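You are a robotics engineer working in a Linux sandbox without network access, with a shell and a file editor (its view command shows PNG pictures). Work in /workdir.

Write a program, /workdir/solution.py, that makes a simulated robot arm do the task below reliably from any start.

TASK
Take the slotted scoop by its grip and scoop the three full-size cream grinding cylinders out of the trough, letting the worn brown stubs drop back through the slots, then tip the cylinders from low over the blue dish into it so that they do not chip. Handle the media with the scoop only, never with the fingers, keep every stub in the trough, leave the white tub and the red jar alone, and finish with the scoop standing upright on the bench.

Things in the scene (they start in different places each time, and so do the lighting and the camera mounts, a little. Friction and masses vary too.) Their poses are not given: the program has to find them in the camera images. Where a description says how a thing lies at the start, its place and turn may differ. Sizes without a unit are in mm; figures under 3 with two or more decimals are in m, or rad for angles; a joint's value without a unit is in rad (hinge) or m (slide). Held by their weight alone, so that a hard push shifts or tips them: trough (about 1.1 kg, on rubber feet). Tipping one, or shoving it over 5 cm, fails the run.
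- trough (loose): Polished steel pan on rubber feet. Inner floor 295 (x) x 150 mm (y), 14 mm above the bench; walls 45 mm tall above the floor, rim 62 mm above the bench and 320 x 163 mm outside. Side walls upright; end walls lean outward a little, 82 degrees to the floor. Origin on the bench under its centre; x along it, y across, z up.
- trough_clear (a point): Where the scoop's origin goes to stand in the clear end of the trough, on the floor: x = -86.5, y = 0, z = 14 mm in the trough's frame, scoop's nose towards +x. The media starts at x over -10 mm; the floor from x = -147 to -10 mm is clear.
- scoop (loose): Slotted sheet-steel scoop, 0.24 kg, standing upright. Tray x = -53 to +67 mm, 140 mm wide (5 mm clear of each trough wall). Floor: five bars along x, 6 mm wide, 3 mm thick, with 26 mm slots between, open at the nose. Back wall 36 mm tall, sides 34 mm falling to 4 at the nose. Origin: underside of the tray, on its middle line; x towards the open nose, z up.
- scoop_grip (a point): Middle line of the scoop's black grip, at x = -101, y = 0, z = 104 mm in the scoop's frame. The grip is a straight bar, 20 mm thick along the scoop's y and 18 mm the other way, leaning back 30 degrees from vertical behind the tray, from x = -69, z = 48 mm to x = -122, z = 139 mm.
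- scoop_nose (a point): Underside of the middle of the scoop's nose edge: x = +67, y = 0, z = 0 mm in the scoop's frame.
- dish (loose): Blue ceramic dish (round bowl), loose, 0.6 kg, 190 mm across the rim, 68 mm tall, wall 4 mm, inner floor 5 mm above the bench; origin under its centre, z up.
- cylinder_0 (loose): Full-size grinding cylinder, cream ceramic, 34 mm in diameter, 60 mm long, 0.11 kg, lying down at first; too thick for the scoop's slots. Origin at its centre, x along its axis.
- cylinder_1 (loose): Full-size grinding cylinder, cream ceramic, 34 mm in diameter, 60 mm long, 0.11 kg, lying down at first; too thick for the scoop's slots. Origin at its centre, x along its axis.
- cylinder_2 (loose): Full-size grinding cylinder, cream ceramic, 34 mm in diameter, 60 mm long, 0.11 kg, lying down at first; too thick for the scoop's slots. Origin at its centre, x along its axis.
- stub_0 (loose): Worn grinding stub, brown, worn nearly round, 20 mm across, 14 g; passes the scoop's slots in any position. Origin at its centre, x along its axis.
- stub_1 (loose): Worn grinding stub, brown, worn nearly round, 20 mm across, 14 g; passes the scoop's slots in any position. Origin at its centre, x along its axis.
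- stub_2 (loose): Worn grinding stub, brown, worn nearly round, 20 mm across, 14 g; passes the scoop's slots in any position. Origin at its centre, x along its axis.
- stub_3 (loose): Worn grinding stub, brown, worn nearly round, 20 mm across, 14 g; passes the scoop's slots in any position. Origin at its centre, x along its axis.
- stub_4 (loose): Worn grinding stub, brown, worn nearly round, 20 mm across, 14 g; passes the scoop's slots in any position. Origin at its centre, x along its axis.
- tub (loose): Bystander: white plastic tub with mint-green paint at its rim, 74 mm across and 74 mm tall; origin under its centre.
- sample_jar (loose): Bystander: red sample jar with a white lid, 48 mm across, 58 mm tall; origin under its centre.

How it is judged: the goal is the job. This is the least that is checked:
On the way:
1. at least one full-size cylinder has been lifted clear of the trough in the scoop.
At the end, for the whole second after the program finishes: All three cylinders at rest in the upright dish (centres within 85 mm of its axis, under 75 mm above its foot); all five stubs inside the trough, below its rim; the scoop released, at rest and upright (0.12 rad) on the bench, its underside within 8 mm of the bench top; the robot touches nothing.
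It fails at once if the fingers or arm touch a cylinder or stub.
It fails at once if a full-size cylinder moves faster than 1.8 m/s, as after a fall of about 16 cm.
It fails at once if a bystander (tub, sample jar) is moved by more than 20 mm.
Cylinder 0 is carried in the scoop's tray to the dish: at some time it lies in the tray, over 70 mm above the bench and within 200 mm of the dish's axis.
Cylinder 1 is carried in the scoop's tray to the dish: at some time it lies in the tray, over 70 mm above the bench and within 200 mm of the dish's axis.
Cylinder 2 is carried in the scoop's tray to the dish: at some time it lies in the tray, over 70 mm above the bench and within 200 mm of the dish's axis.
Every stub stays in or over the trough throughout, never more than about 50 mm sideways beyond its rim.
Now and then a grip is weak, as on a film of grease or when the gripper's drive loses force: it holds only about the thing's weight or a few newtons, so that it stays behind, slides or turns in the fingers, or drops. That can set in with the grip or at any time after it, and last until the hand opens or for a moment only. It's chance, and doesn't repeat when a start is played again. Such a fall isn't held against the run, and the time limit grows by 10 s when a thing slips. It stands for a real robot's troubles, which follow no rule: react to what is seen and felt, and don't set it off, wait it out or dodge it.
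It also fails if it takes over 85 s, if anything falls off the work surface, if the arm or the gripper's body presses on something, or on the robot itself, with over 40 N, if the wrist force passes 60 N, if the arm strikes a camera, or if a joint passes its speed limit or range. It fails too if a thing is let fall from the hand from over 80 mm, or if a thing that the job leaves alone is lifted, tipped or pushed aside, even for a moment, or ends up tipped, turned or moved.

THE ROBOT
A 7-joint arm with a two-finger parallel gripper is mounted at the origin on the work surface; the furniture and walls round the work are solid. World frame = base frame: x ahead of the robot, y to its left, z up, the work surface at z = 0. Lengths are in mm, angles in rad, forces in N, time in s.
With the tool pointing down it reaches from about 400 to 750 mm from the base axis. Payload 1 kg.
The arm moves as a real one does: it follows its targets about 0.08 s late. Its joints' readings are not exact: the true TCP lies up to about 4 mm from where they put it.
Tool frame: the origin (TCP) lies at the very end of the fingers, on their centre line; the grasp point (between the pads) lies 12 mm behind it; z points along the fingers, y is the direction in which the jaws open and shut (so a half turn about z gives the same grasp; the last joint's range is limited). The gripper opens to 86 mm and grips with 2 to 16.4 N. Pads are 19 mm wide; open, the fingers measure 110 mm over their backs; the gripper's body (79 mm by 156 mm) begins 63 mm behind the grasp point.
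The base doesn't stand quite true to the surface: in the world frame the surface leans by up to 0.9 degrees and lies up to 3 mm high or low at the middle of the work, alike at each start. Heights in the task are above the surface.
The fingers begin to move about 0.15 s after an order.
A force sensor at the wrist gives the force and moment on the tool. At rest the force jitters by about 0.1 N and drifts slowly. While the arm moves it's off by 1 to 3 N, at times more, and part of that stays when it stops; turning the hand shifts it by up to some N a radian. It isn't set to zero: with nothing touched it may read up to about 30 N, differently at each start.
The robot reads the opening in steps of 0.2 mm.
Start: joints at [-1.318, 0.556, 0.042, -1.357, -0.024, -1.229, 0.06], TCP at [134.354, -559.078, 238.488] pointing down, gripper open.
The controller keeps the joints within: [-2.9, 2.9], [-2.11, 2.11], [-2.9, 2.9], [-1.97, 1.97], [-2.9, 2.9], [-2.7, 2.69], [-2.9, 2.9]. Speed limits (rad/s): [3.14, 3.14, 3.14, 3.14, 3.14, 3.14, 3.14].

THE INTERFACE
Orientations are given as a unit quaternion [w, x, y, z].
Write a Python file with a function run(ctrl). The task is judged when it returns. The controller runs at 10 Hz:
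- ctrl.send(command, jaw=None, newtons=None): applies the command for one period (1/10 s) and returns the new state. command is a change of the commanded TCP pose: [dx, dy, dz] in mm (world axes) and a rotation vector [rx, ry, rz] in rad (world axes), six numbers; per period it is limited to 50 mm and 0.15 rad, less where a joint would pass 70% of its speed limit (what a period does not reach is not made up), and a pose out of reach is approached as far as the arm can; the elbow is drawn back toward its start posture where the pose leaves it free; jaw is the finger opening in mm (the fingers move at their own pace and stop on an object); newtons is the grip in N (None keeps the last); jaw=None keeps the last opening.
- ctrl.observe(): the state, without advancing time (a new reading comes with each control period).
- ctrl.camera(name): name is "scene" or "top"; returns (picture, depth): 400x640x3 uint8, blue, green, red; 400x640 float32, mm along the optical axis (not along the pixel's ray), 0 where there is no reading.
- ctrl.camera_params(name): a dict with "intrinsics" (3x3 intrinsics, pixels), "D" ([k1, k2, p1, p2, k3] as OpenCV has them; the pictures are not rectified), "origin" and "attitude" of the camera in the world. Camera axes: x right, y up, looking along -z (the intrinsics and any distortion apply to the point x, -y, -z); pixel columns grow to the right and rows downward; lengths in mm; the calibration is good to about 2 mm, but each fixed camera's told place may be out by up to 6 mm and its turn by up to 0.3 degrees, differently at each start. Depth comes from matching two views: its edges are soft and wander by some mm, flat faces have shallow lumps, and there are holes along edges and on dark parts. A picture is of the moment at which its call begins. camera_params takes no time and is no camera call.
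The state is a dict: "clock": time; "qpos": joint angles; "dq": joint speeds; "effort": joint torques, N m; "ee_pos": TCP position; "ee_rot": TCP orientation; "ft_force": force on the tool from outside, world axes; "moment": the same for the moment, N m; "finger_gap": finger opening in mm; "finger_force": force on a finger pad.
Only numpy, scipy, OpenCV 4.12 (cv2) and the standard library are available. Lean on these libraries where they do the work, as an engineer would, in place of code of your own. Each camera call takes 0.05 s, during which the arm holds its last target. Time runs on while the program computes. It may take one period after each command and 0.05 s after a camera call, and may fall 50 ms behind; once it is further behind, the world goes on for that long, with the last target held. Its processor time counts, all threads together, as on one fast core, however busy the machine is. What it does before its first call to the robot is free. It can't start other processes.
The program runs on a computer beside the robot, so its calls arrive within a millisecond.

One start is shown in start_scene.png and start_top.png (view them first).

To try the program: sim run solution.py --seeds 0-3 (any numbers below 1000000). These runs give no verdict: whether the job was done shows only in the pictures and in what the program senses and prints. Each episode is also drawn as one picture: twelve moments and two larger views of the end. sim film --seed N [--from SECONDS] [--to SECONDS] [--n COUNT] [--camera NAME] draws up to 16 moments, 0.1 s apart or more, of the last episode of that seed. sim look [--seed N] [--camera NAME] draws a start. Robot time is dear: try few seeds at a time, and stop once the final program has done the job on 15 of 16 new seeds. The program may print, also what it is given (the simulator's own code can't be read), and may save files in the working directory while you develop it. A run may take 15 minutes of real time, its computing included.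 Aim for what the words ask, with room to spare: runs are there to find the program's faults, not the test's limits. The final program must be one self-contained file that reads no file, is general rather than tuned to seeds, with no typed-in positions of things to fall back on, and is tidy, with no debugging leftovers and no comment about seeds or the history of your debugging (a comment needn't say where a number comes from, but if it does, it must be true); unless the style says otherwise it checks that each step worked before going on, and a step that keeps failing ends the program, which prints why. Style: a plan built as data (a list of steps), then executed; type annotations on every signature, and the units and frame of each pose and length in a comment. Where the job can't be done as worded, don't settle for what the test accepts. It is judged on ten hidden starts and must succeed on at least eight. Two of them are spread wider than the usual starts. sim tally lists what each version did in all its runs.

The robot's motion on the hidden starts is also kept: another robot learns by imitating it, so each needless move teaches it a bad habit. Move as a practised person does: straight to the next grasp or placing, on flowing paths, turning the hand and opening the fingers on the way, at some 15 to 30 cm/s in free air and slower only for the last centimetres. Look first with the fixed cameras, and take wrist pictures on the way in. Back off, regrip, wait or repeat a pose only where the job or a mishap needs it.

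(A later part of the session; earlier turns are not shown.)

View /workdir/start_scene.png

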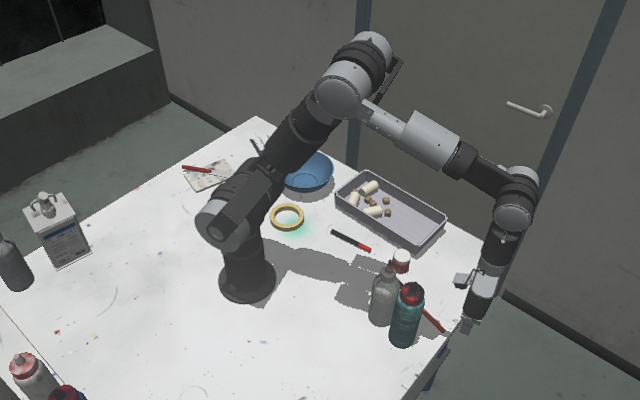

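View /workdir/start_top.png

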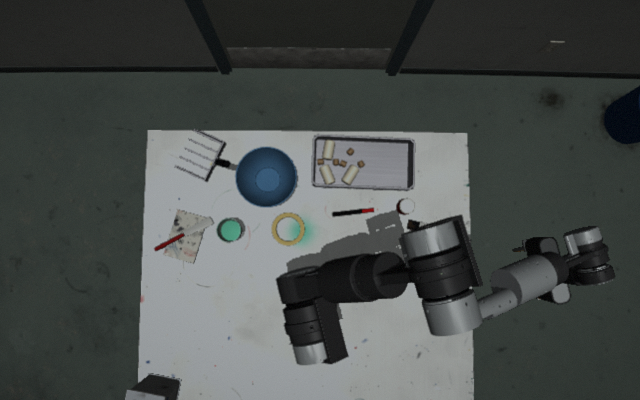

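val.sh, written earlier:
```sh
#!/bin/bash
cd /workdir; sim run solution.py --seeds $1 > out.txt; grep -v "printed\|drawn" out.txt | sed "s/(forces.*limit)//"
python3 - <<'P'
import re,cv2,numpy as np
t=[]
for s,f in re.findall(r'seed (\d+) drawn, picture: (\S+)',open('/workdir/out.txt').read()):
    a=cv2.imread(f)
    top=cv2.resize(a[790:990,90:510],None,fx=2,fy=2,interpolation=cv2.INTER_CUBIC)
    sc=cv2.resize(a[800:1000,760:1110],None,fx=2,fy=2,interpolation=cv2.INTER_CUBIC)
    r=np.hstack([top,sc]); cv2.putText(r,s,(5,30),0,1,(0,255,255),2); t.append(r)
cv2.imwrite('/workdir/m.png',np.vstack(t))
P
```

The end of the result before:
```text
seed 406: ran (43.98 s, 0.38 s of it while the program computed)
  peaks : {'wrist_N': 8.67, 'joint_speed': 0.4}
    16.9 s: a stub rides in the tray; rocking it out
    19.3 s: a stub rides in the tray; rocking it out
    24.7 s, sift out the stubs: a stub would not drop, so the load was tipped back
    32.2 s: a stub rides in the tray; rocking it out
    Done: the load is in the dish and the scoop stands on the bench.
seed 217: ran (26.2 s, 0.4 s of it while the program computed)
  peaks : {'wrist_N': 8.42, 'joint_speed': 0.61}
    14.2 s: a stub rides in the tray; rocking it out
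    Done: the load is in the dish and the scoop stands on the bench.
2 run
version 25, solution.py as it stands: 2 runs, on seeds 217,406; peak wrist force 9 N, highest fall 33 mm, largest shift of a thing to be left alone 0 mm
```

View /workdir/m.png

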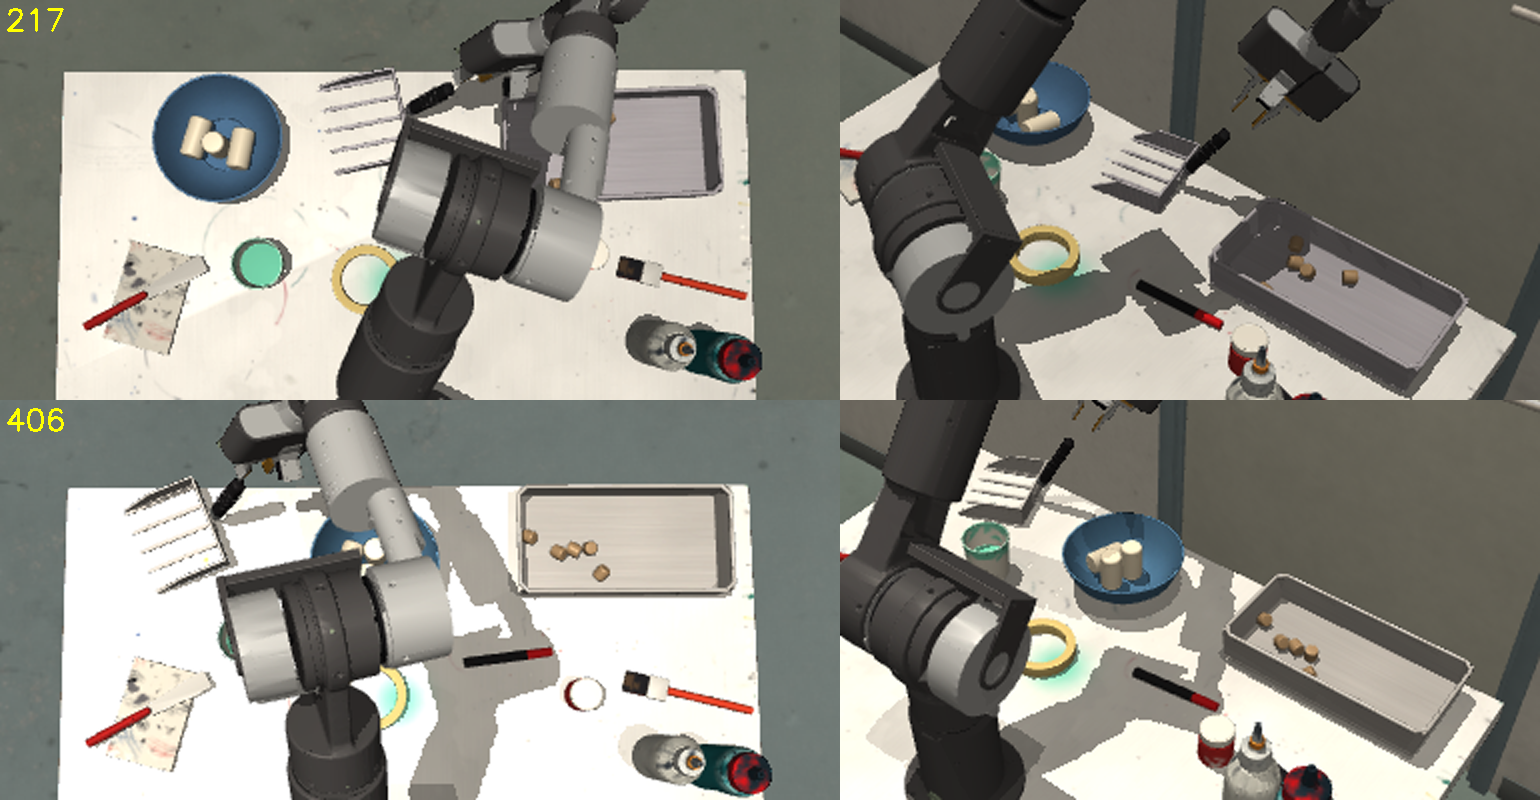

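```bash
cd /workdir && sim film --seed 217 --from 18 --to 22 --n 4 --camera top | tee f.txt; python3 - <<'P'
import cv2,numpy as np
a=cv2.imread(open('/workdir/f.txt').read().split()[-1]); print(a.shape)
cv2.imwrite('/workdir/z.png',cv2.resize(a,None,fx=1.4,fy=1.4,interpolation=cv2.INTER_CUBIC))
P
md5sum solution.py; ./val.sh 410-413
```

View /workdir/z.png

View /workdir/m.png

```text
picture: /workdir/pics/part_15_217.png
(900, 1200, 3)
5e4fd660d1f903459649921d5d31cac3  solution.py
seed 410: ran (26.67 s, 0.57 s of it while the program computed)
  peaks : {'wrist_N': 8.52, 'joint_speed': 0.38}
    Done: the load is in the dish and the scoop stands on the bench.
seed 411: ran (25.38 s, 0.38 s of it while the program computed)
  peaks : {'wrist_N': 7.16, 'joint_speed': 0.51}
    Done: the load is in the dish and the scoop stands on the bench.
seed 412: ran (27.89 s, 0.49 s of it while the program computed)
  peaks : {'wrist_N': 8.14, 'joint_speed': 0.49}
    Done: the load is in the dish and the scoop stands on the bench.
seed 413: ran (25.17 s, 0.47 s of it while the program computed)
  peaks : {'wrist_N': 8.02, 'joint_speed': 0.47}
    Done: the load is in the dish and the scoop stands on the bench.
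4 run
```

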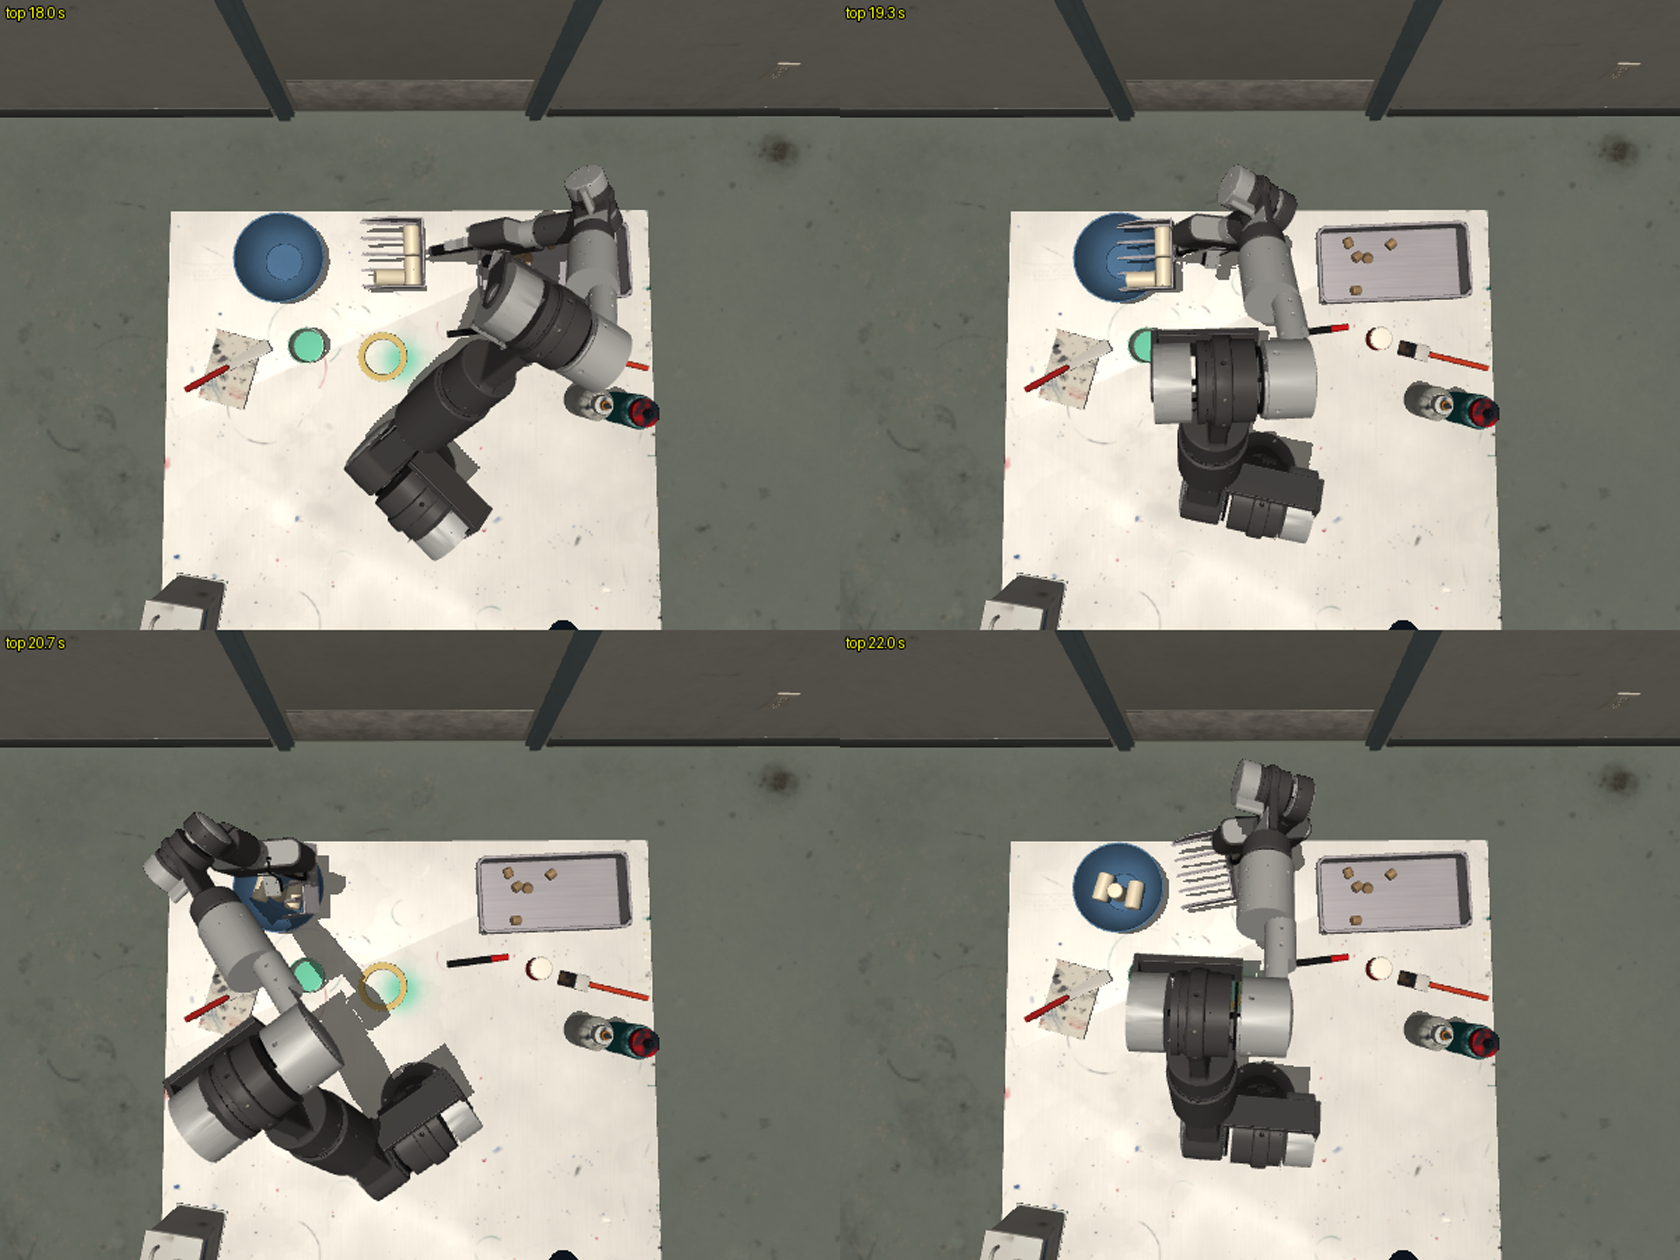

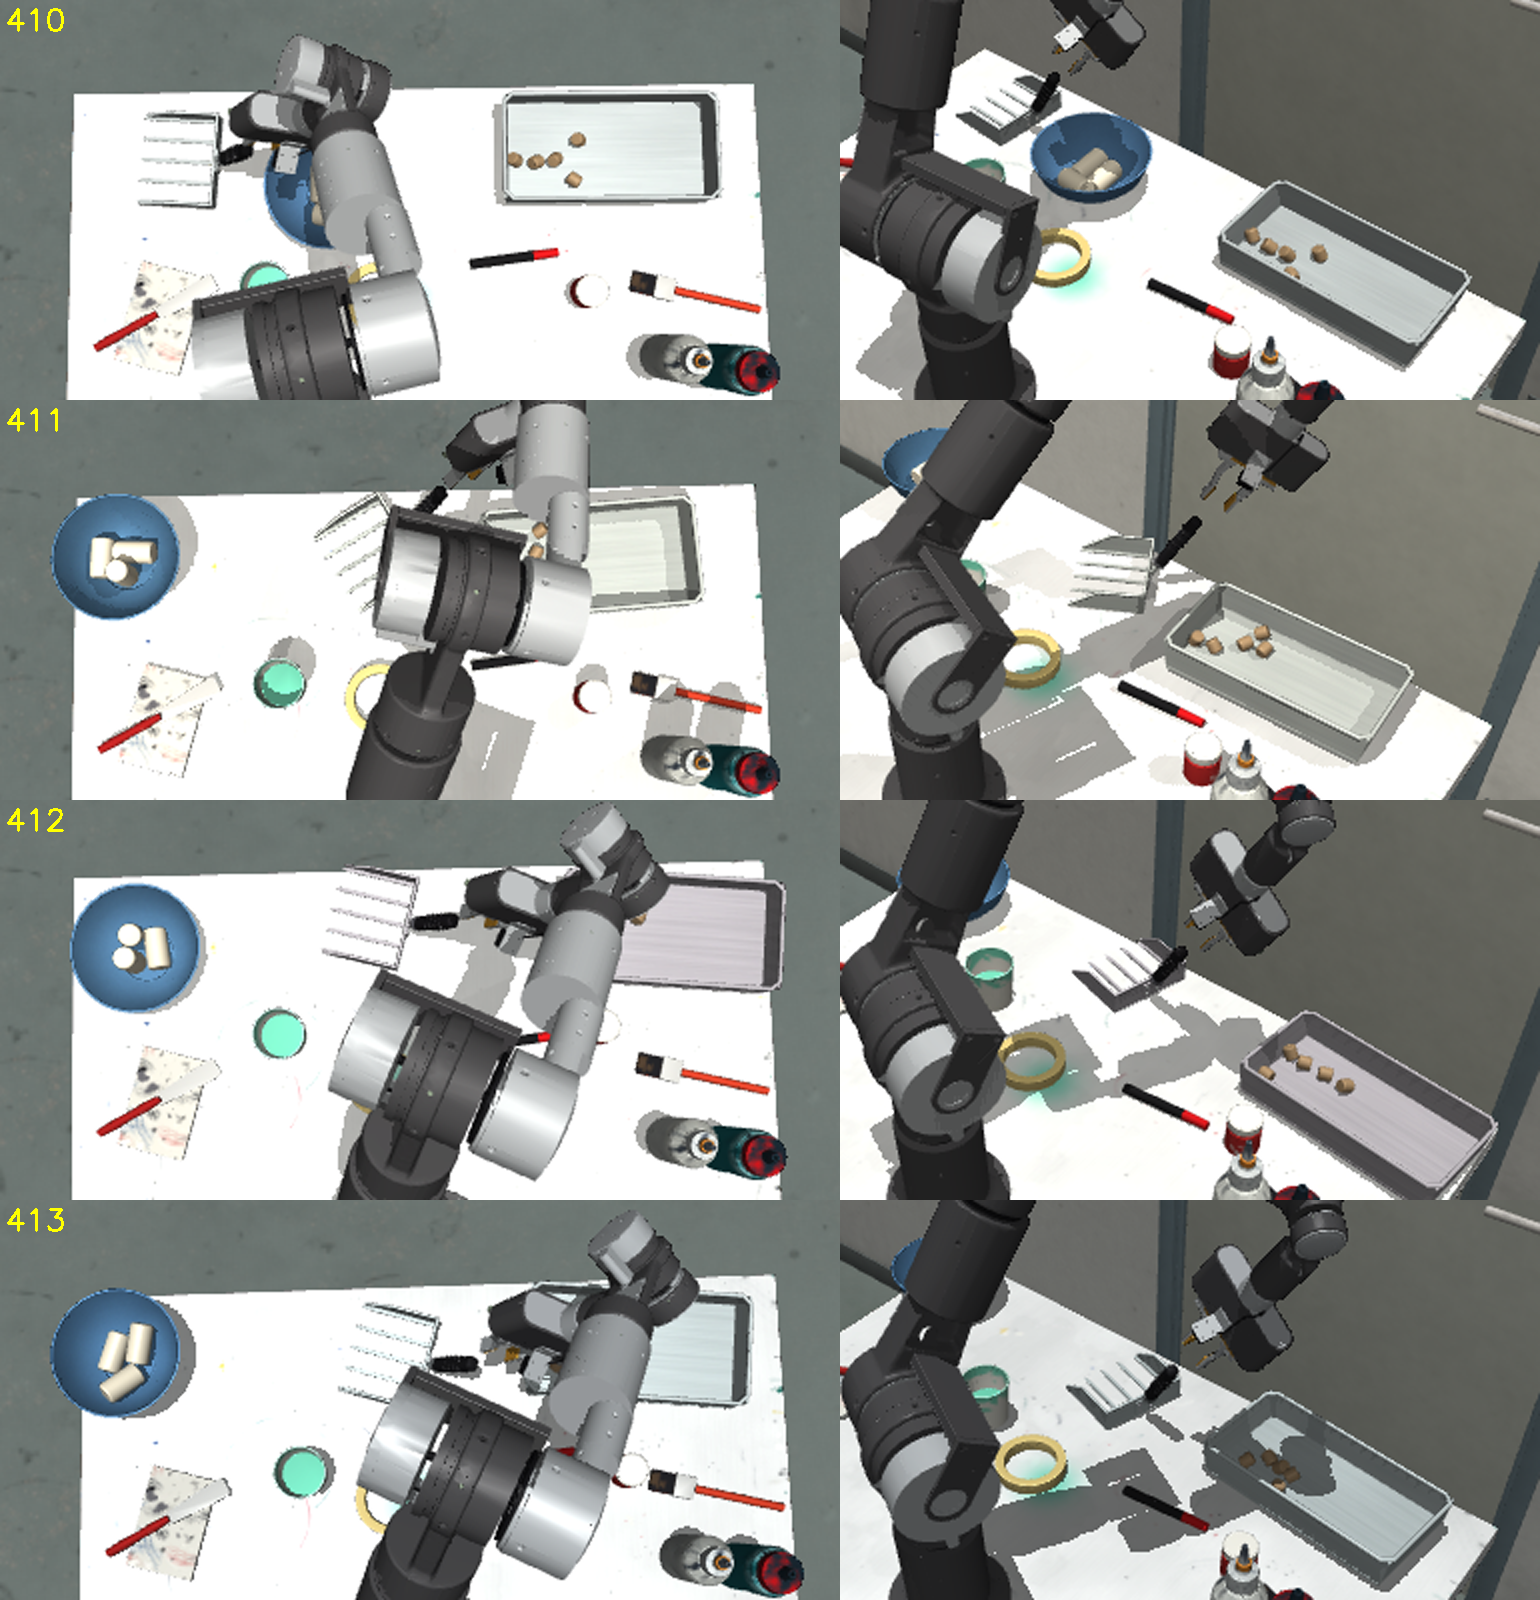

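```bash
cd /workdir && ./val.sh 414-417
```

View /workdir/m.png

```text
seed 414: ran (27.75 s, 0.3 s of it while the program computed)
  peaks : {'wrist_N': 10.93, 'joint_speed': 0.4}
    Done: the load is in the dish and the scoop stands on the bench.
seed 415: ran (25.15 s, 0.45 s of it while the program computed)
  peaks : {'wrist_N': 8.67, 'joint_speed': 0.53}
    Done: the load is in the dish and the scoop stands on the bench.
seed 416: ran (26.8 s, 0.65 s of it while the program computed)
  peaks : {'wrist_N': 9.7, 'joint_speed': 0.29}
    Done: the load is in the dish and the scoop stands on the bench.
seed 417: ran (25.72 s, 0.53 s of it while the program computed)
  peaks : {'wrist_N': 6.45, 'joint_speed': 0.59}
    Done: the load is in the dish and the scoop stands on the bench.
4 run
```

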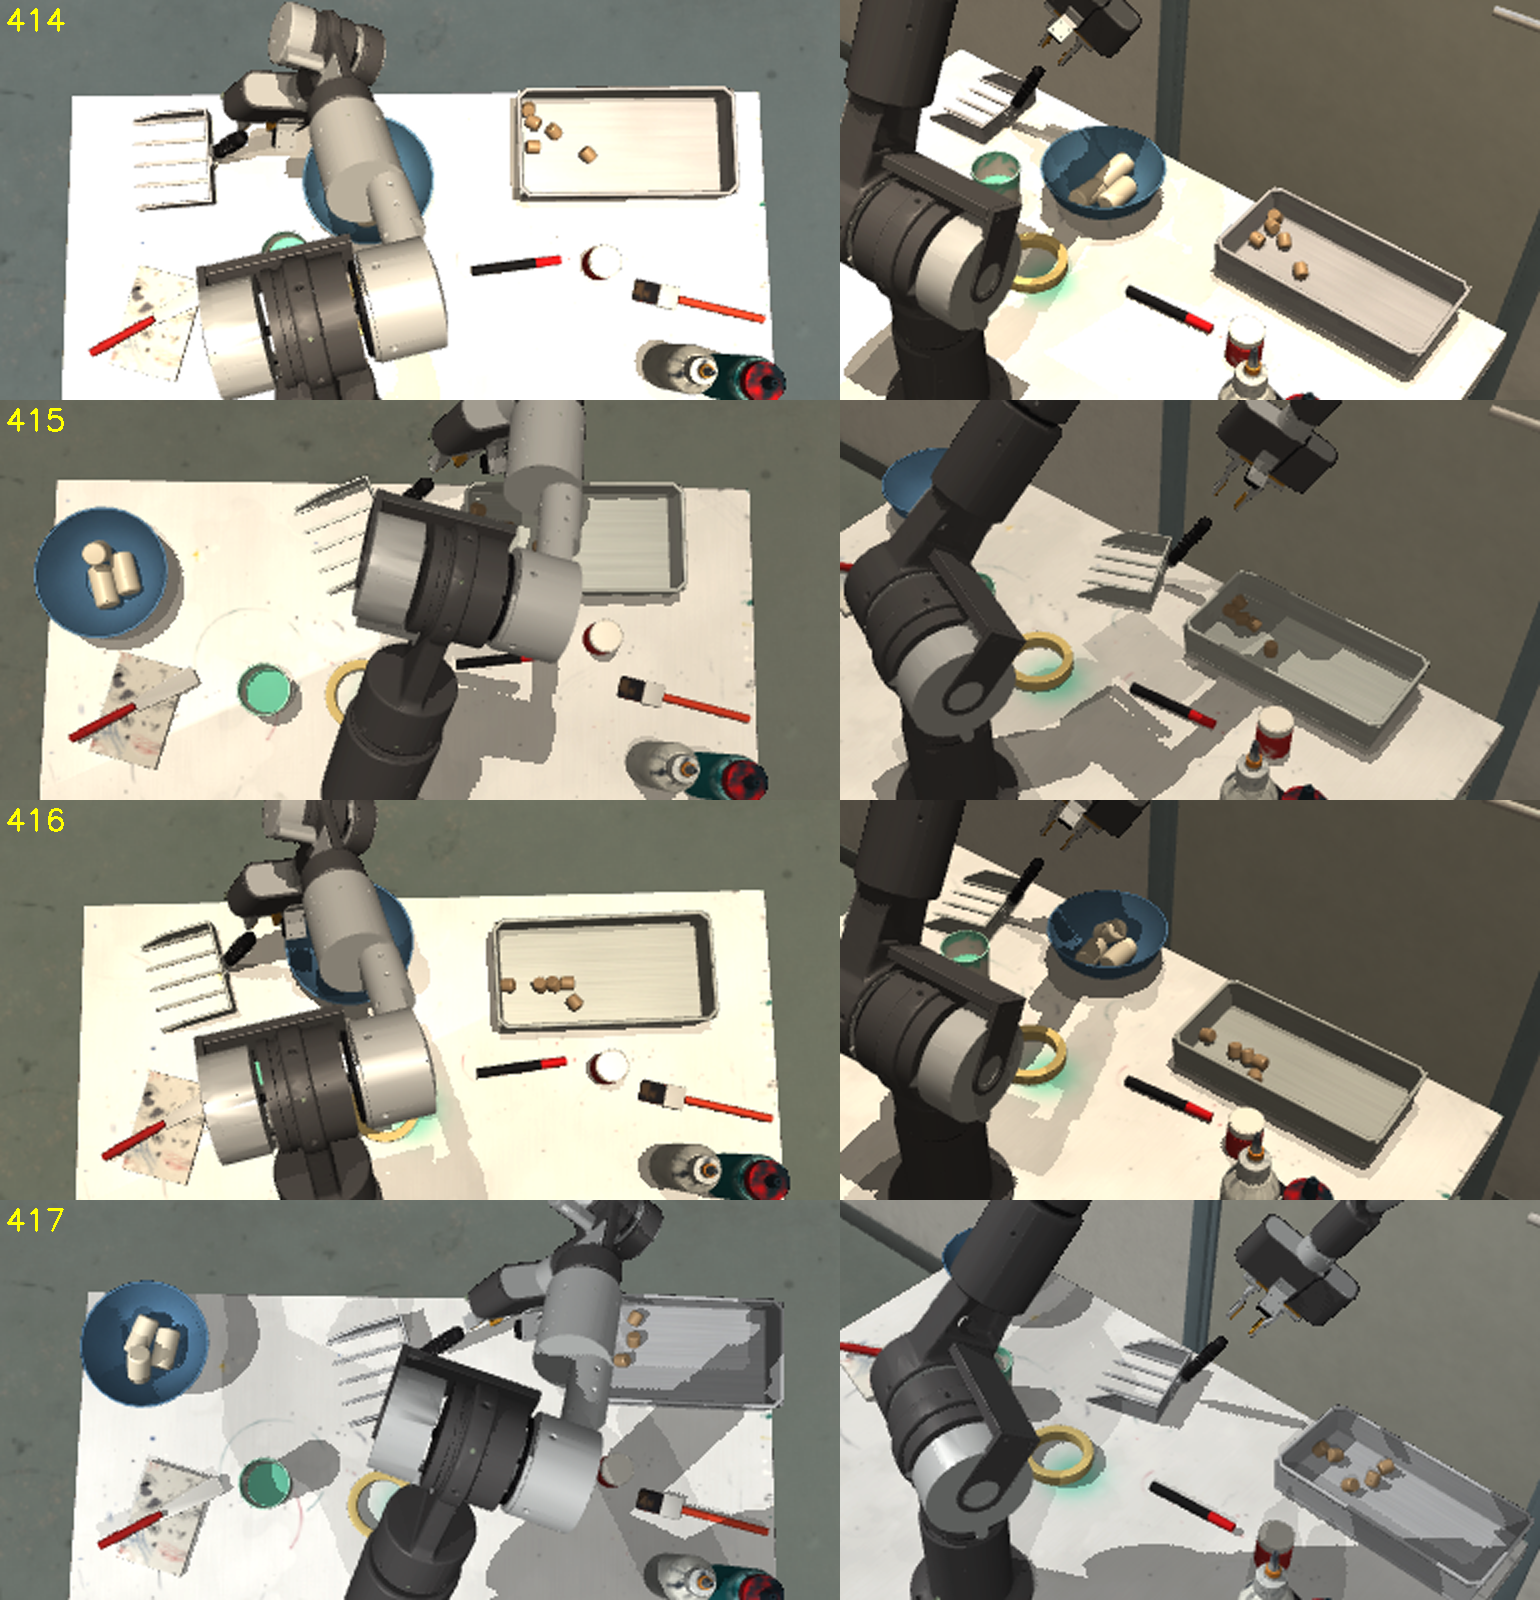

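```bash
cd /workdir && sim film --seed 415 --from 18 --to 20 --n 4 --camera top | tee f.txt; python3 - <<'P'
import cv2,numpy as np
a=cv2.imread(open('/workdir/f.txt').read().split()[-1])
cv2.imwrite('/workdir/z.png',cv2.resize(a[550:720,680:1100],None,fx=3,fy=3,interpolation=cv2.INTER_CUBIC))
P
./val.sh 418-421
```

View /workdir/z.png

View /workdir/m.png

```text
picture: /workdir/pics/part_16_415.png
seed 418: ran (26.83 s, 0.53 s of it while the program computed)
  peaks : {'wrist_N': 7.48, 'joint_speed': 0.65}
    14.5 s: a stub rides in the tray; rocking it out
    Done: the load is in the dish and the scoop stands on the bench.
seed 419: ran (25.24 s, 0.54 s of it while the program computed)
  peaks : {'wrist_N': 7.76, 'joint_speed': 0.57}
    Done: the load is in the dish and the scoop stands on the bench.
seed 420: ran (24.12 s, 0.62 s of it while the program computed)
  peaks : {'wrist_N': 8.33, 'joint_speed': 0.64}
    Done: the load is in the dish and the scoop stands on the bench.
seed 421: ran (26.22 s, 0.53 s of it while the program computed)
  peaks : {'wrist_N': 9.73, 'joint_speed': 0.3}
    Done: the load is in the dish and the scoop stands on the bench.
4 run
```

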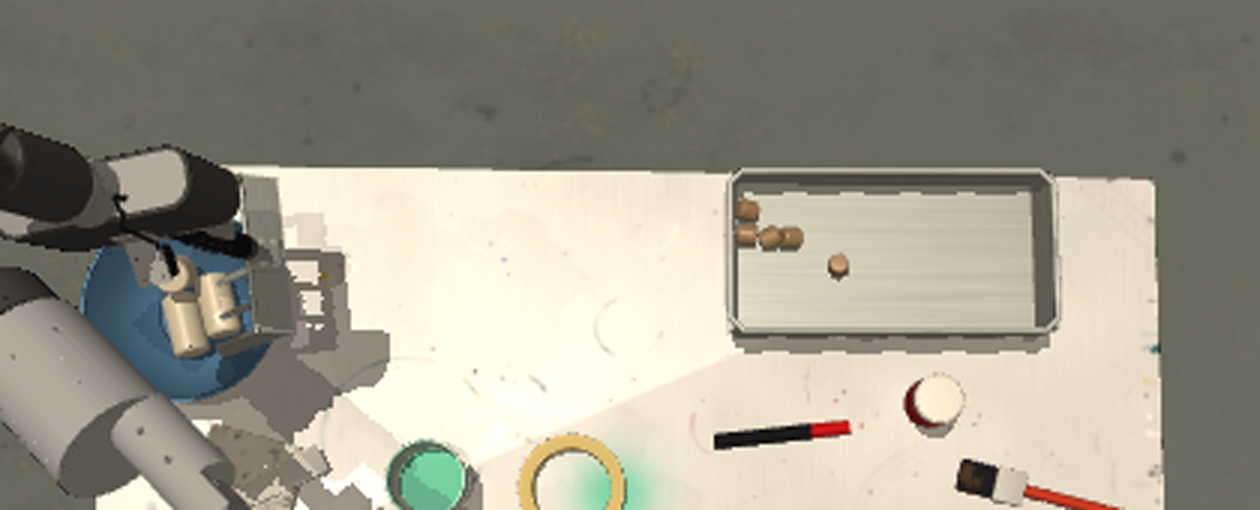

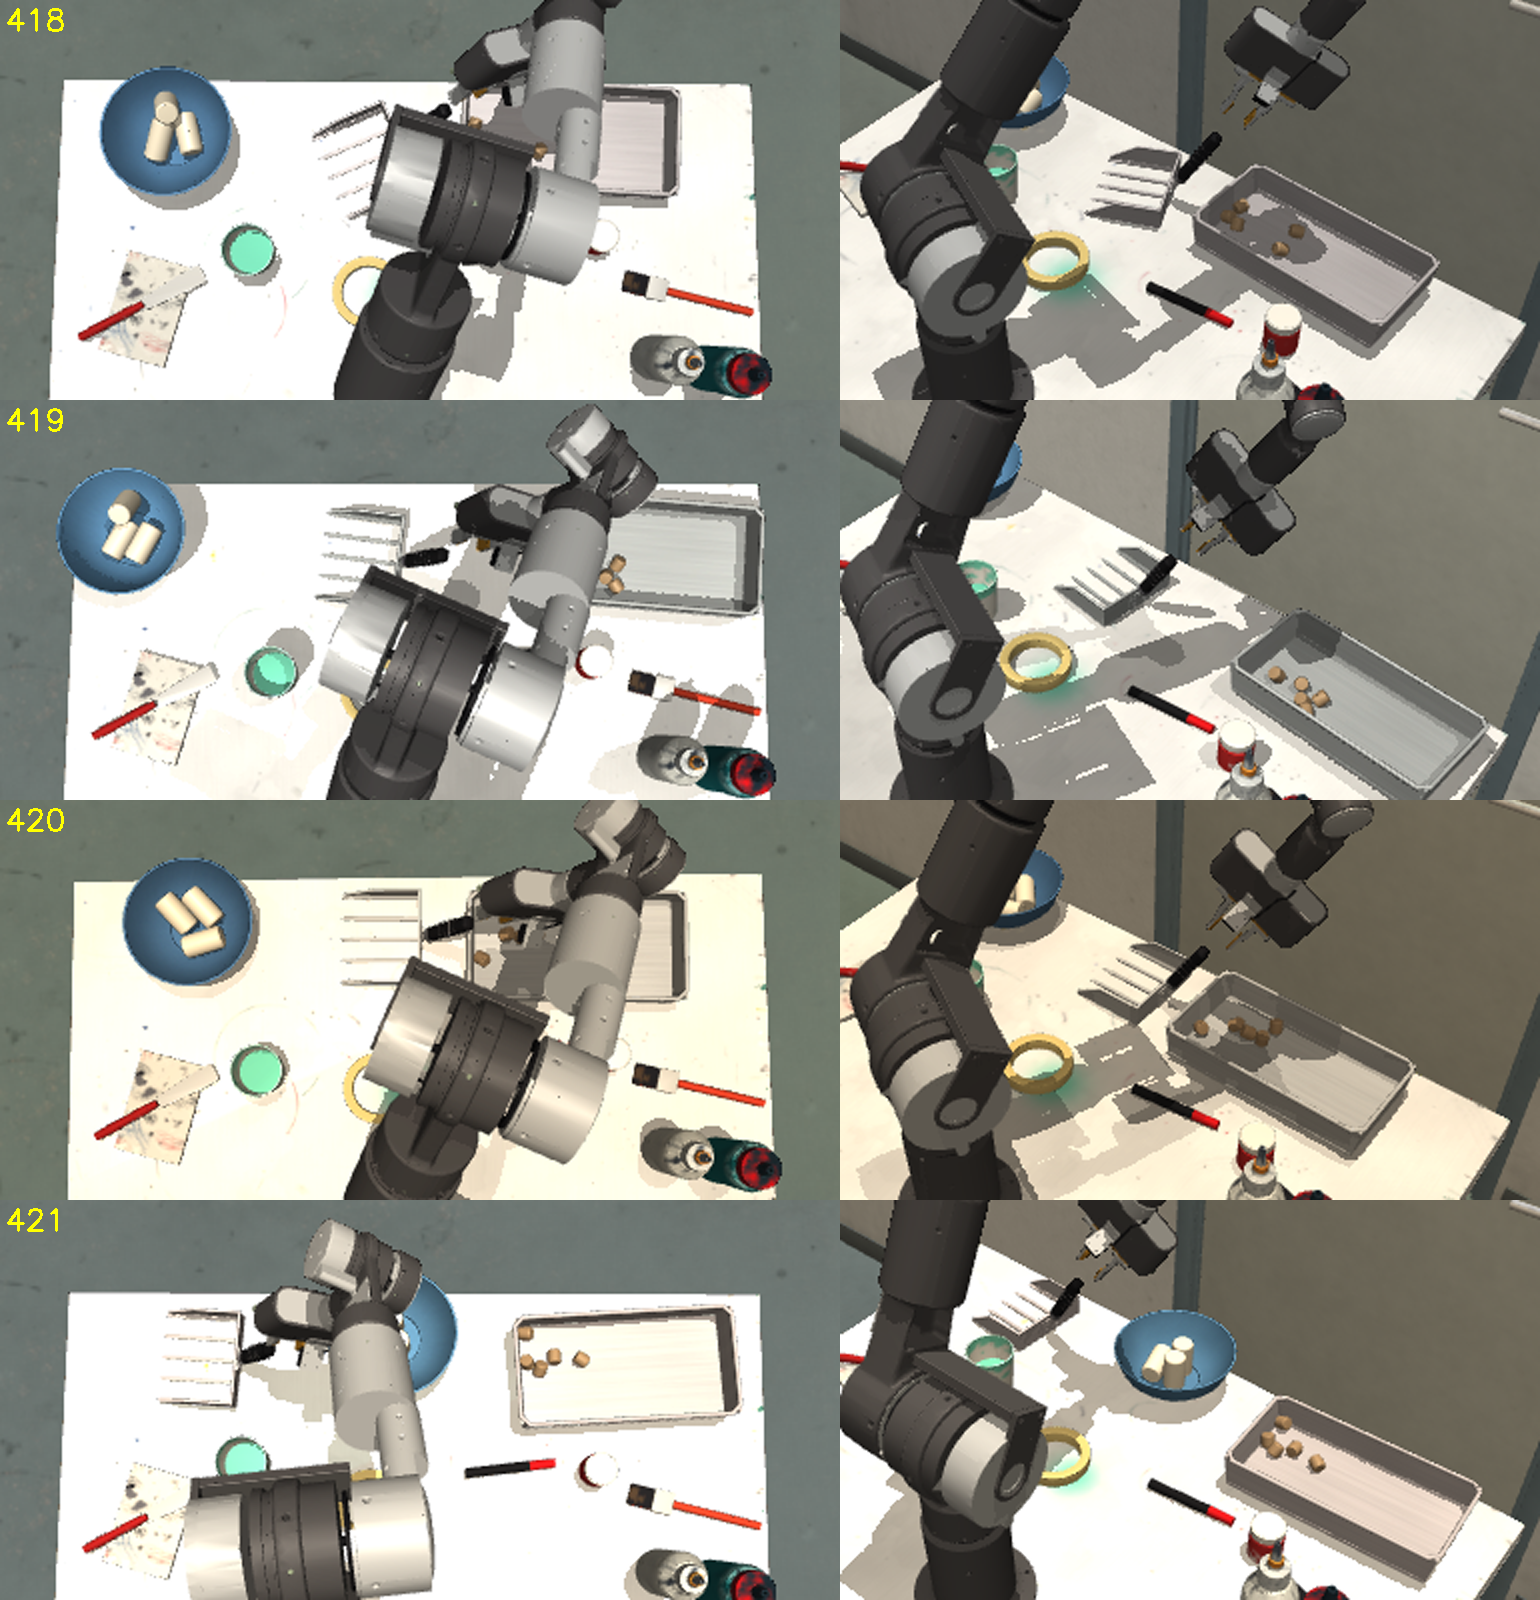

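```bash
cd /workdir && ./val.sh 422-425; sim tally | tail -2; md5sum solution.py; awk 'length>105' solution.py; grep -n -i "seed\|debug\|open(" solution.py
```

View /workdir/m.png

```text
seed 422: ran (24.49 s, 0.39 s of it while the program computed)
  peaks : {'wrist_N': 8.32, 'joint_speed': 0.61}
    Done: the load is in the dish and the scoop stands on the bench.
seed 423: ran (26.83 s, 0.33 s of it while the program computed)
  peaks : {'wrist_N': 8.24, 'joint_speed': 0.36}
    Done: the load is in the dish and the scoop stands on the bench.
seed 424: ran (28.65 s, 0.45 s of it while the program computed)
  peaks : {'wrist_N': 8.93, 'joint_speed': 0.37}
    16.6 s: a stub rides in the tray; rocking it out
    Done: the load is in the dish and the scoop stands on the bench.
seed 425: ran (24.64 s, 0.44 s of it while the program computed)
  peaks : {'wrist_N': 7.23, 'joint_speed': 0.55}
    Done: the load is in the dish and the scoop stands on the bench.
4 run
version 24, solution.py: 8 runs, on seeds 400-407; peak wrist force 12 N, highest fall 45 mm, largest shift of a thing to be left alone 0 mm
version 25, solution.py as it stands: 18 runs, on seeds 217,406,410-425; peak wrist force 11 N, highest fall 60 mm, largest shift of a thing to be left alone 0 mm
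5e4fd660d1f903459649921d5d31cac3  solution.py
```

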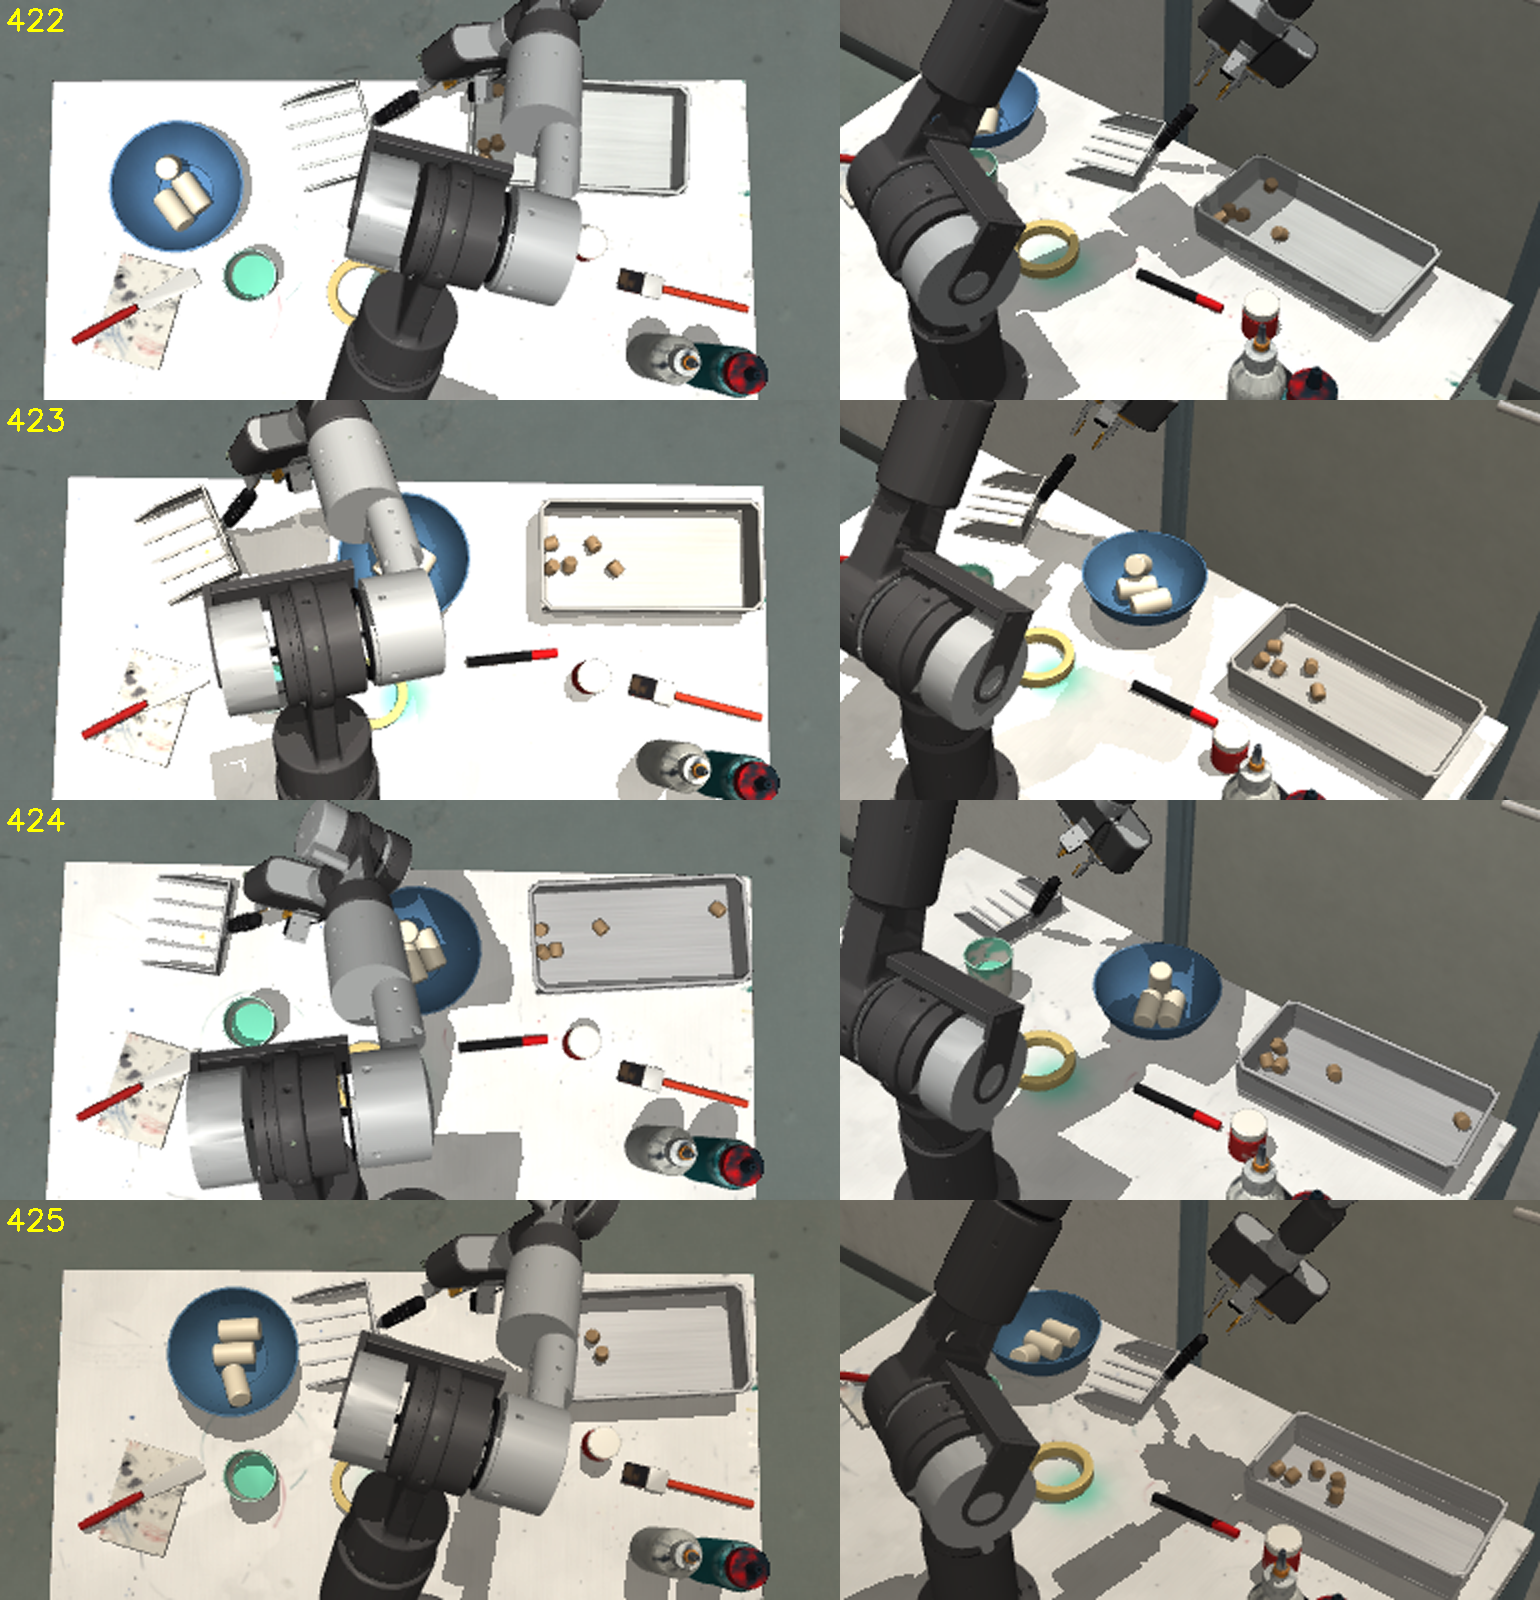

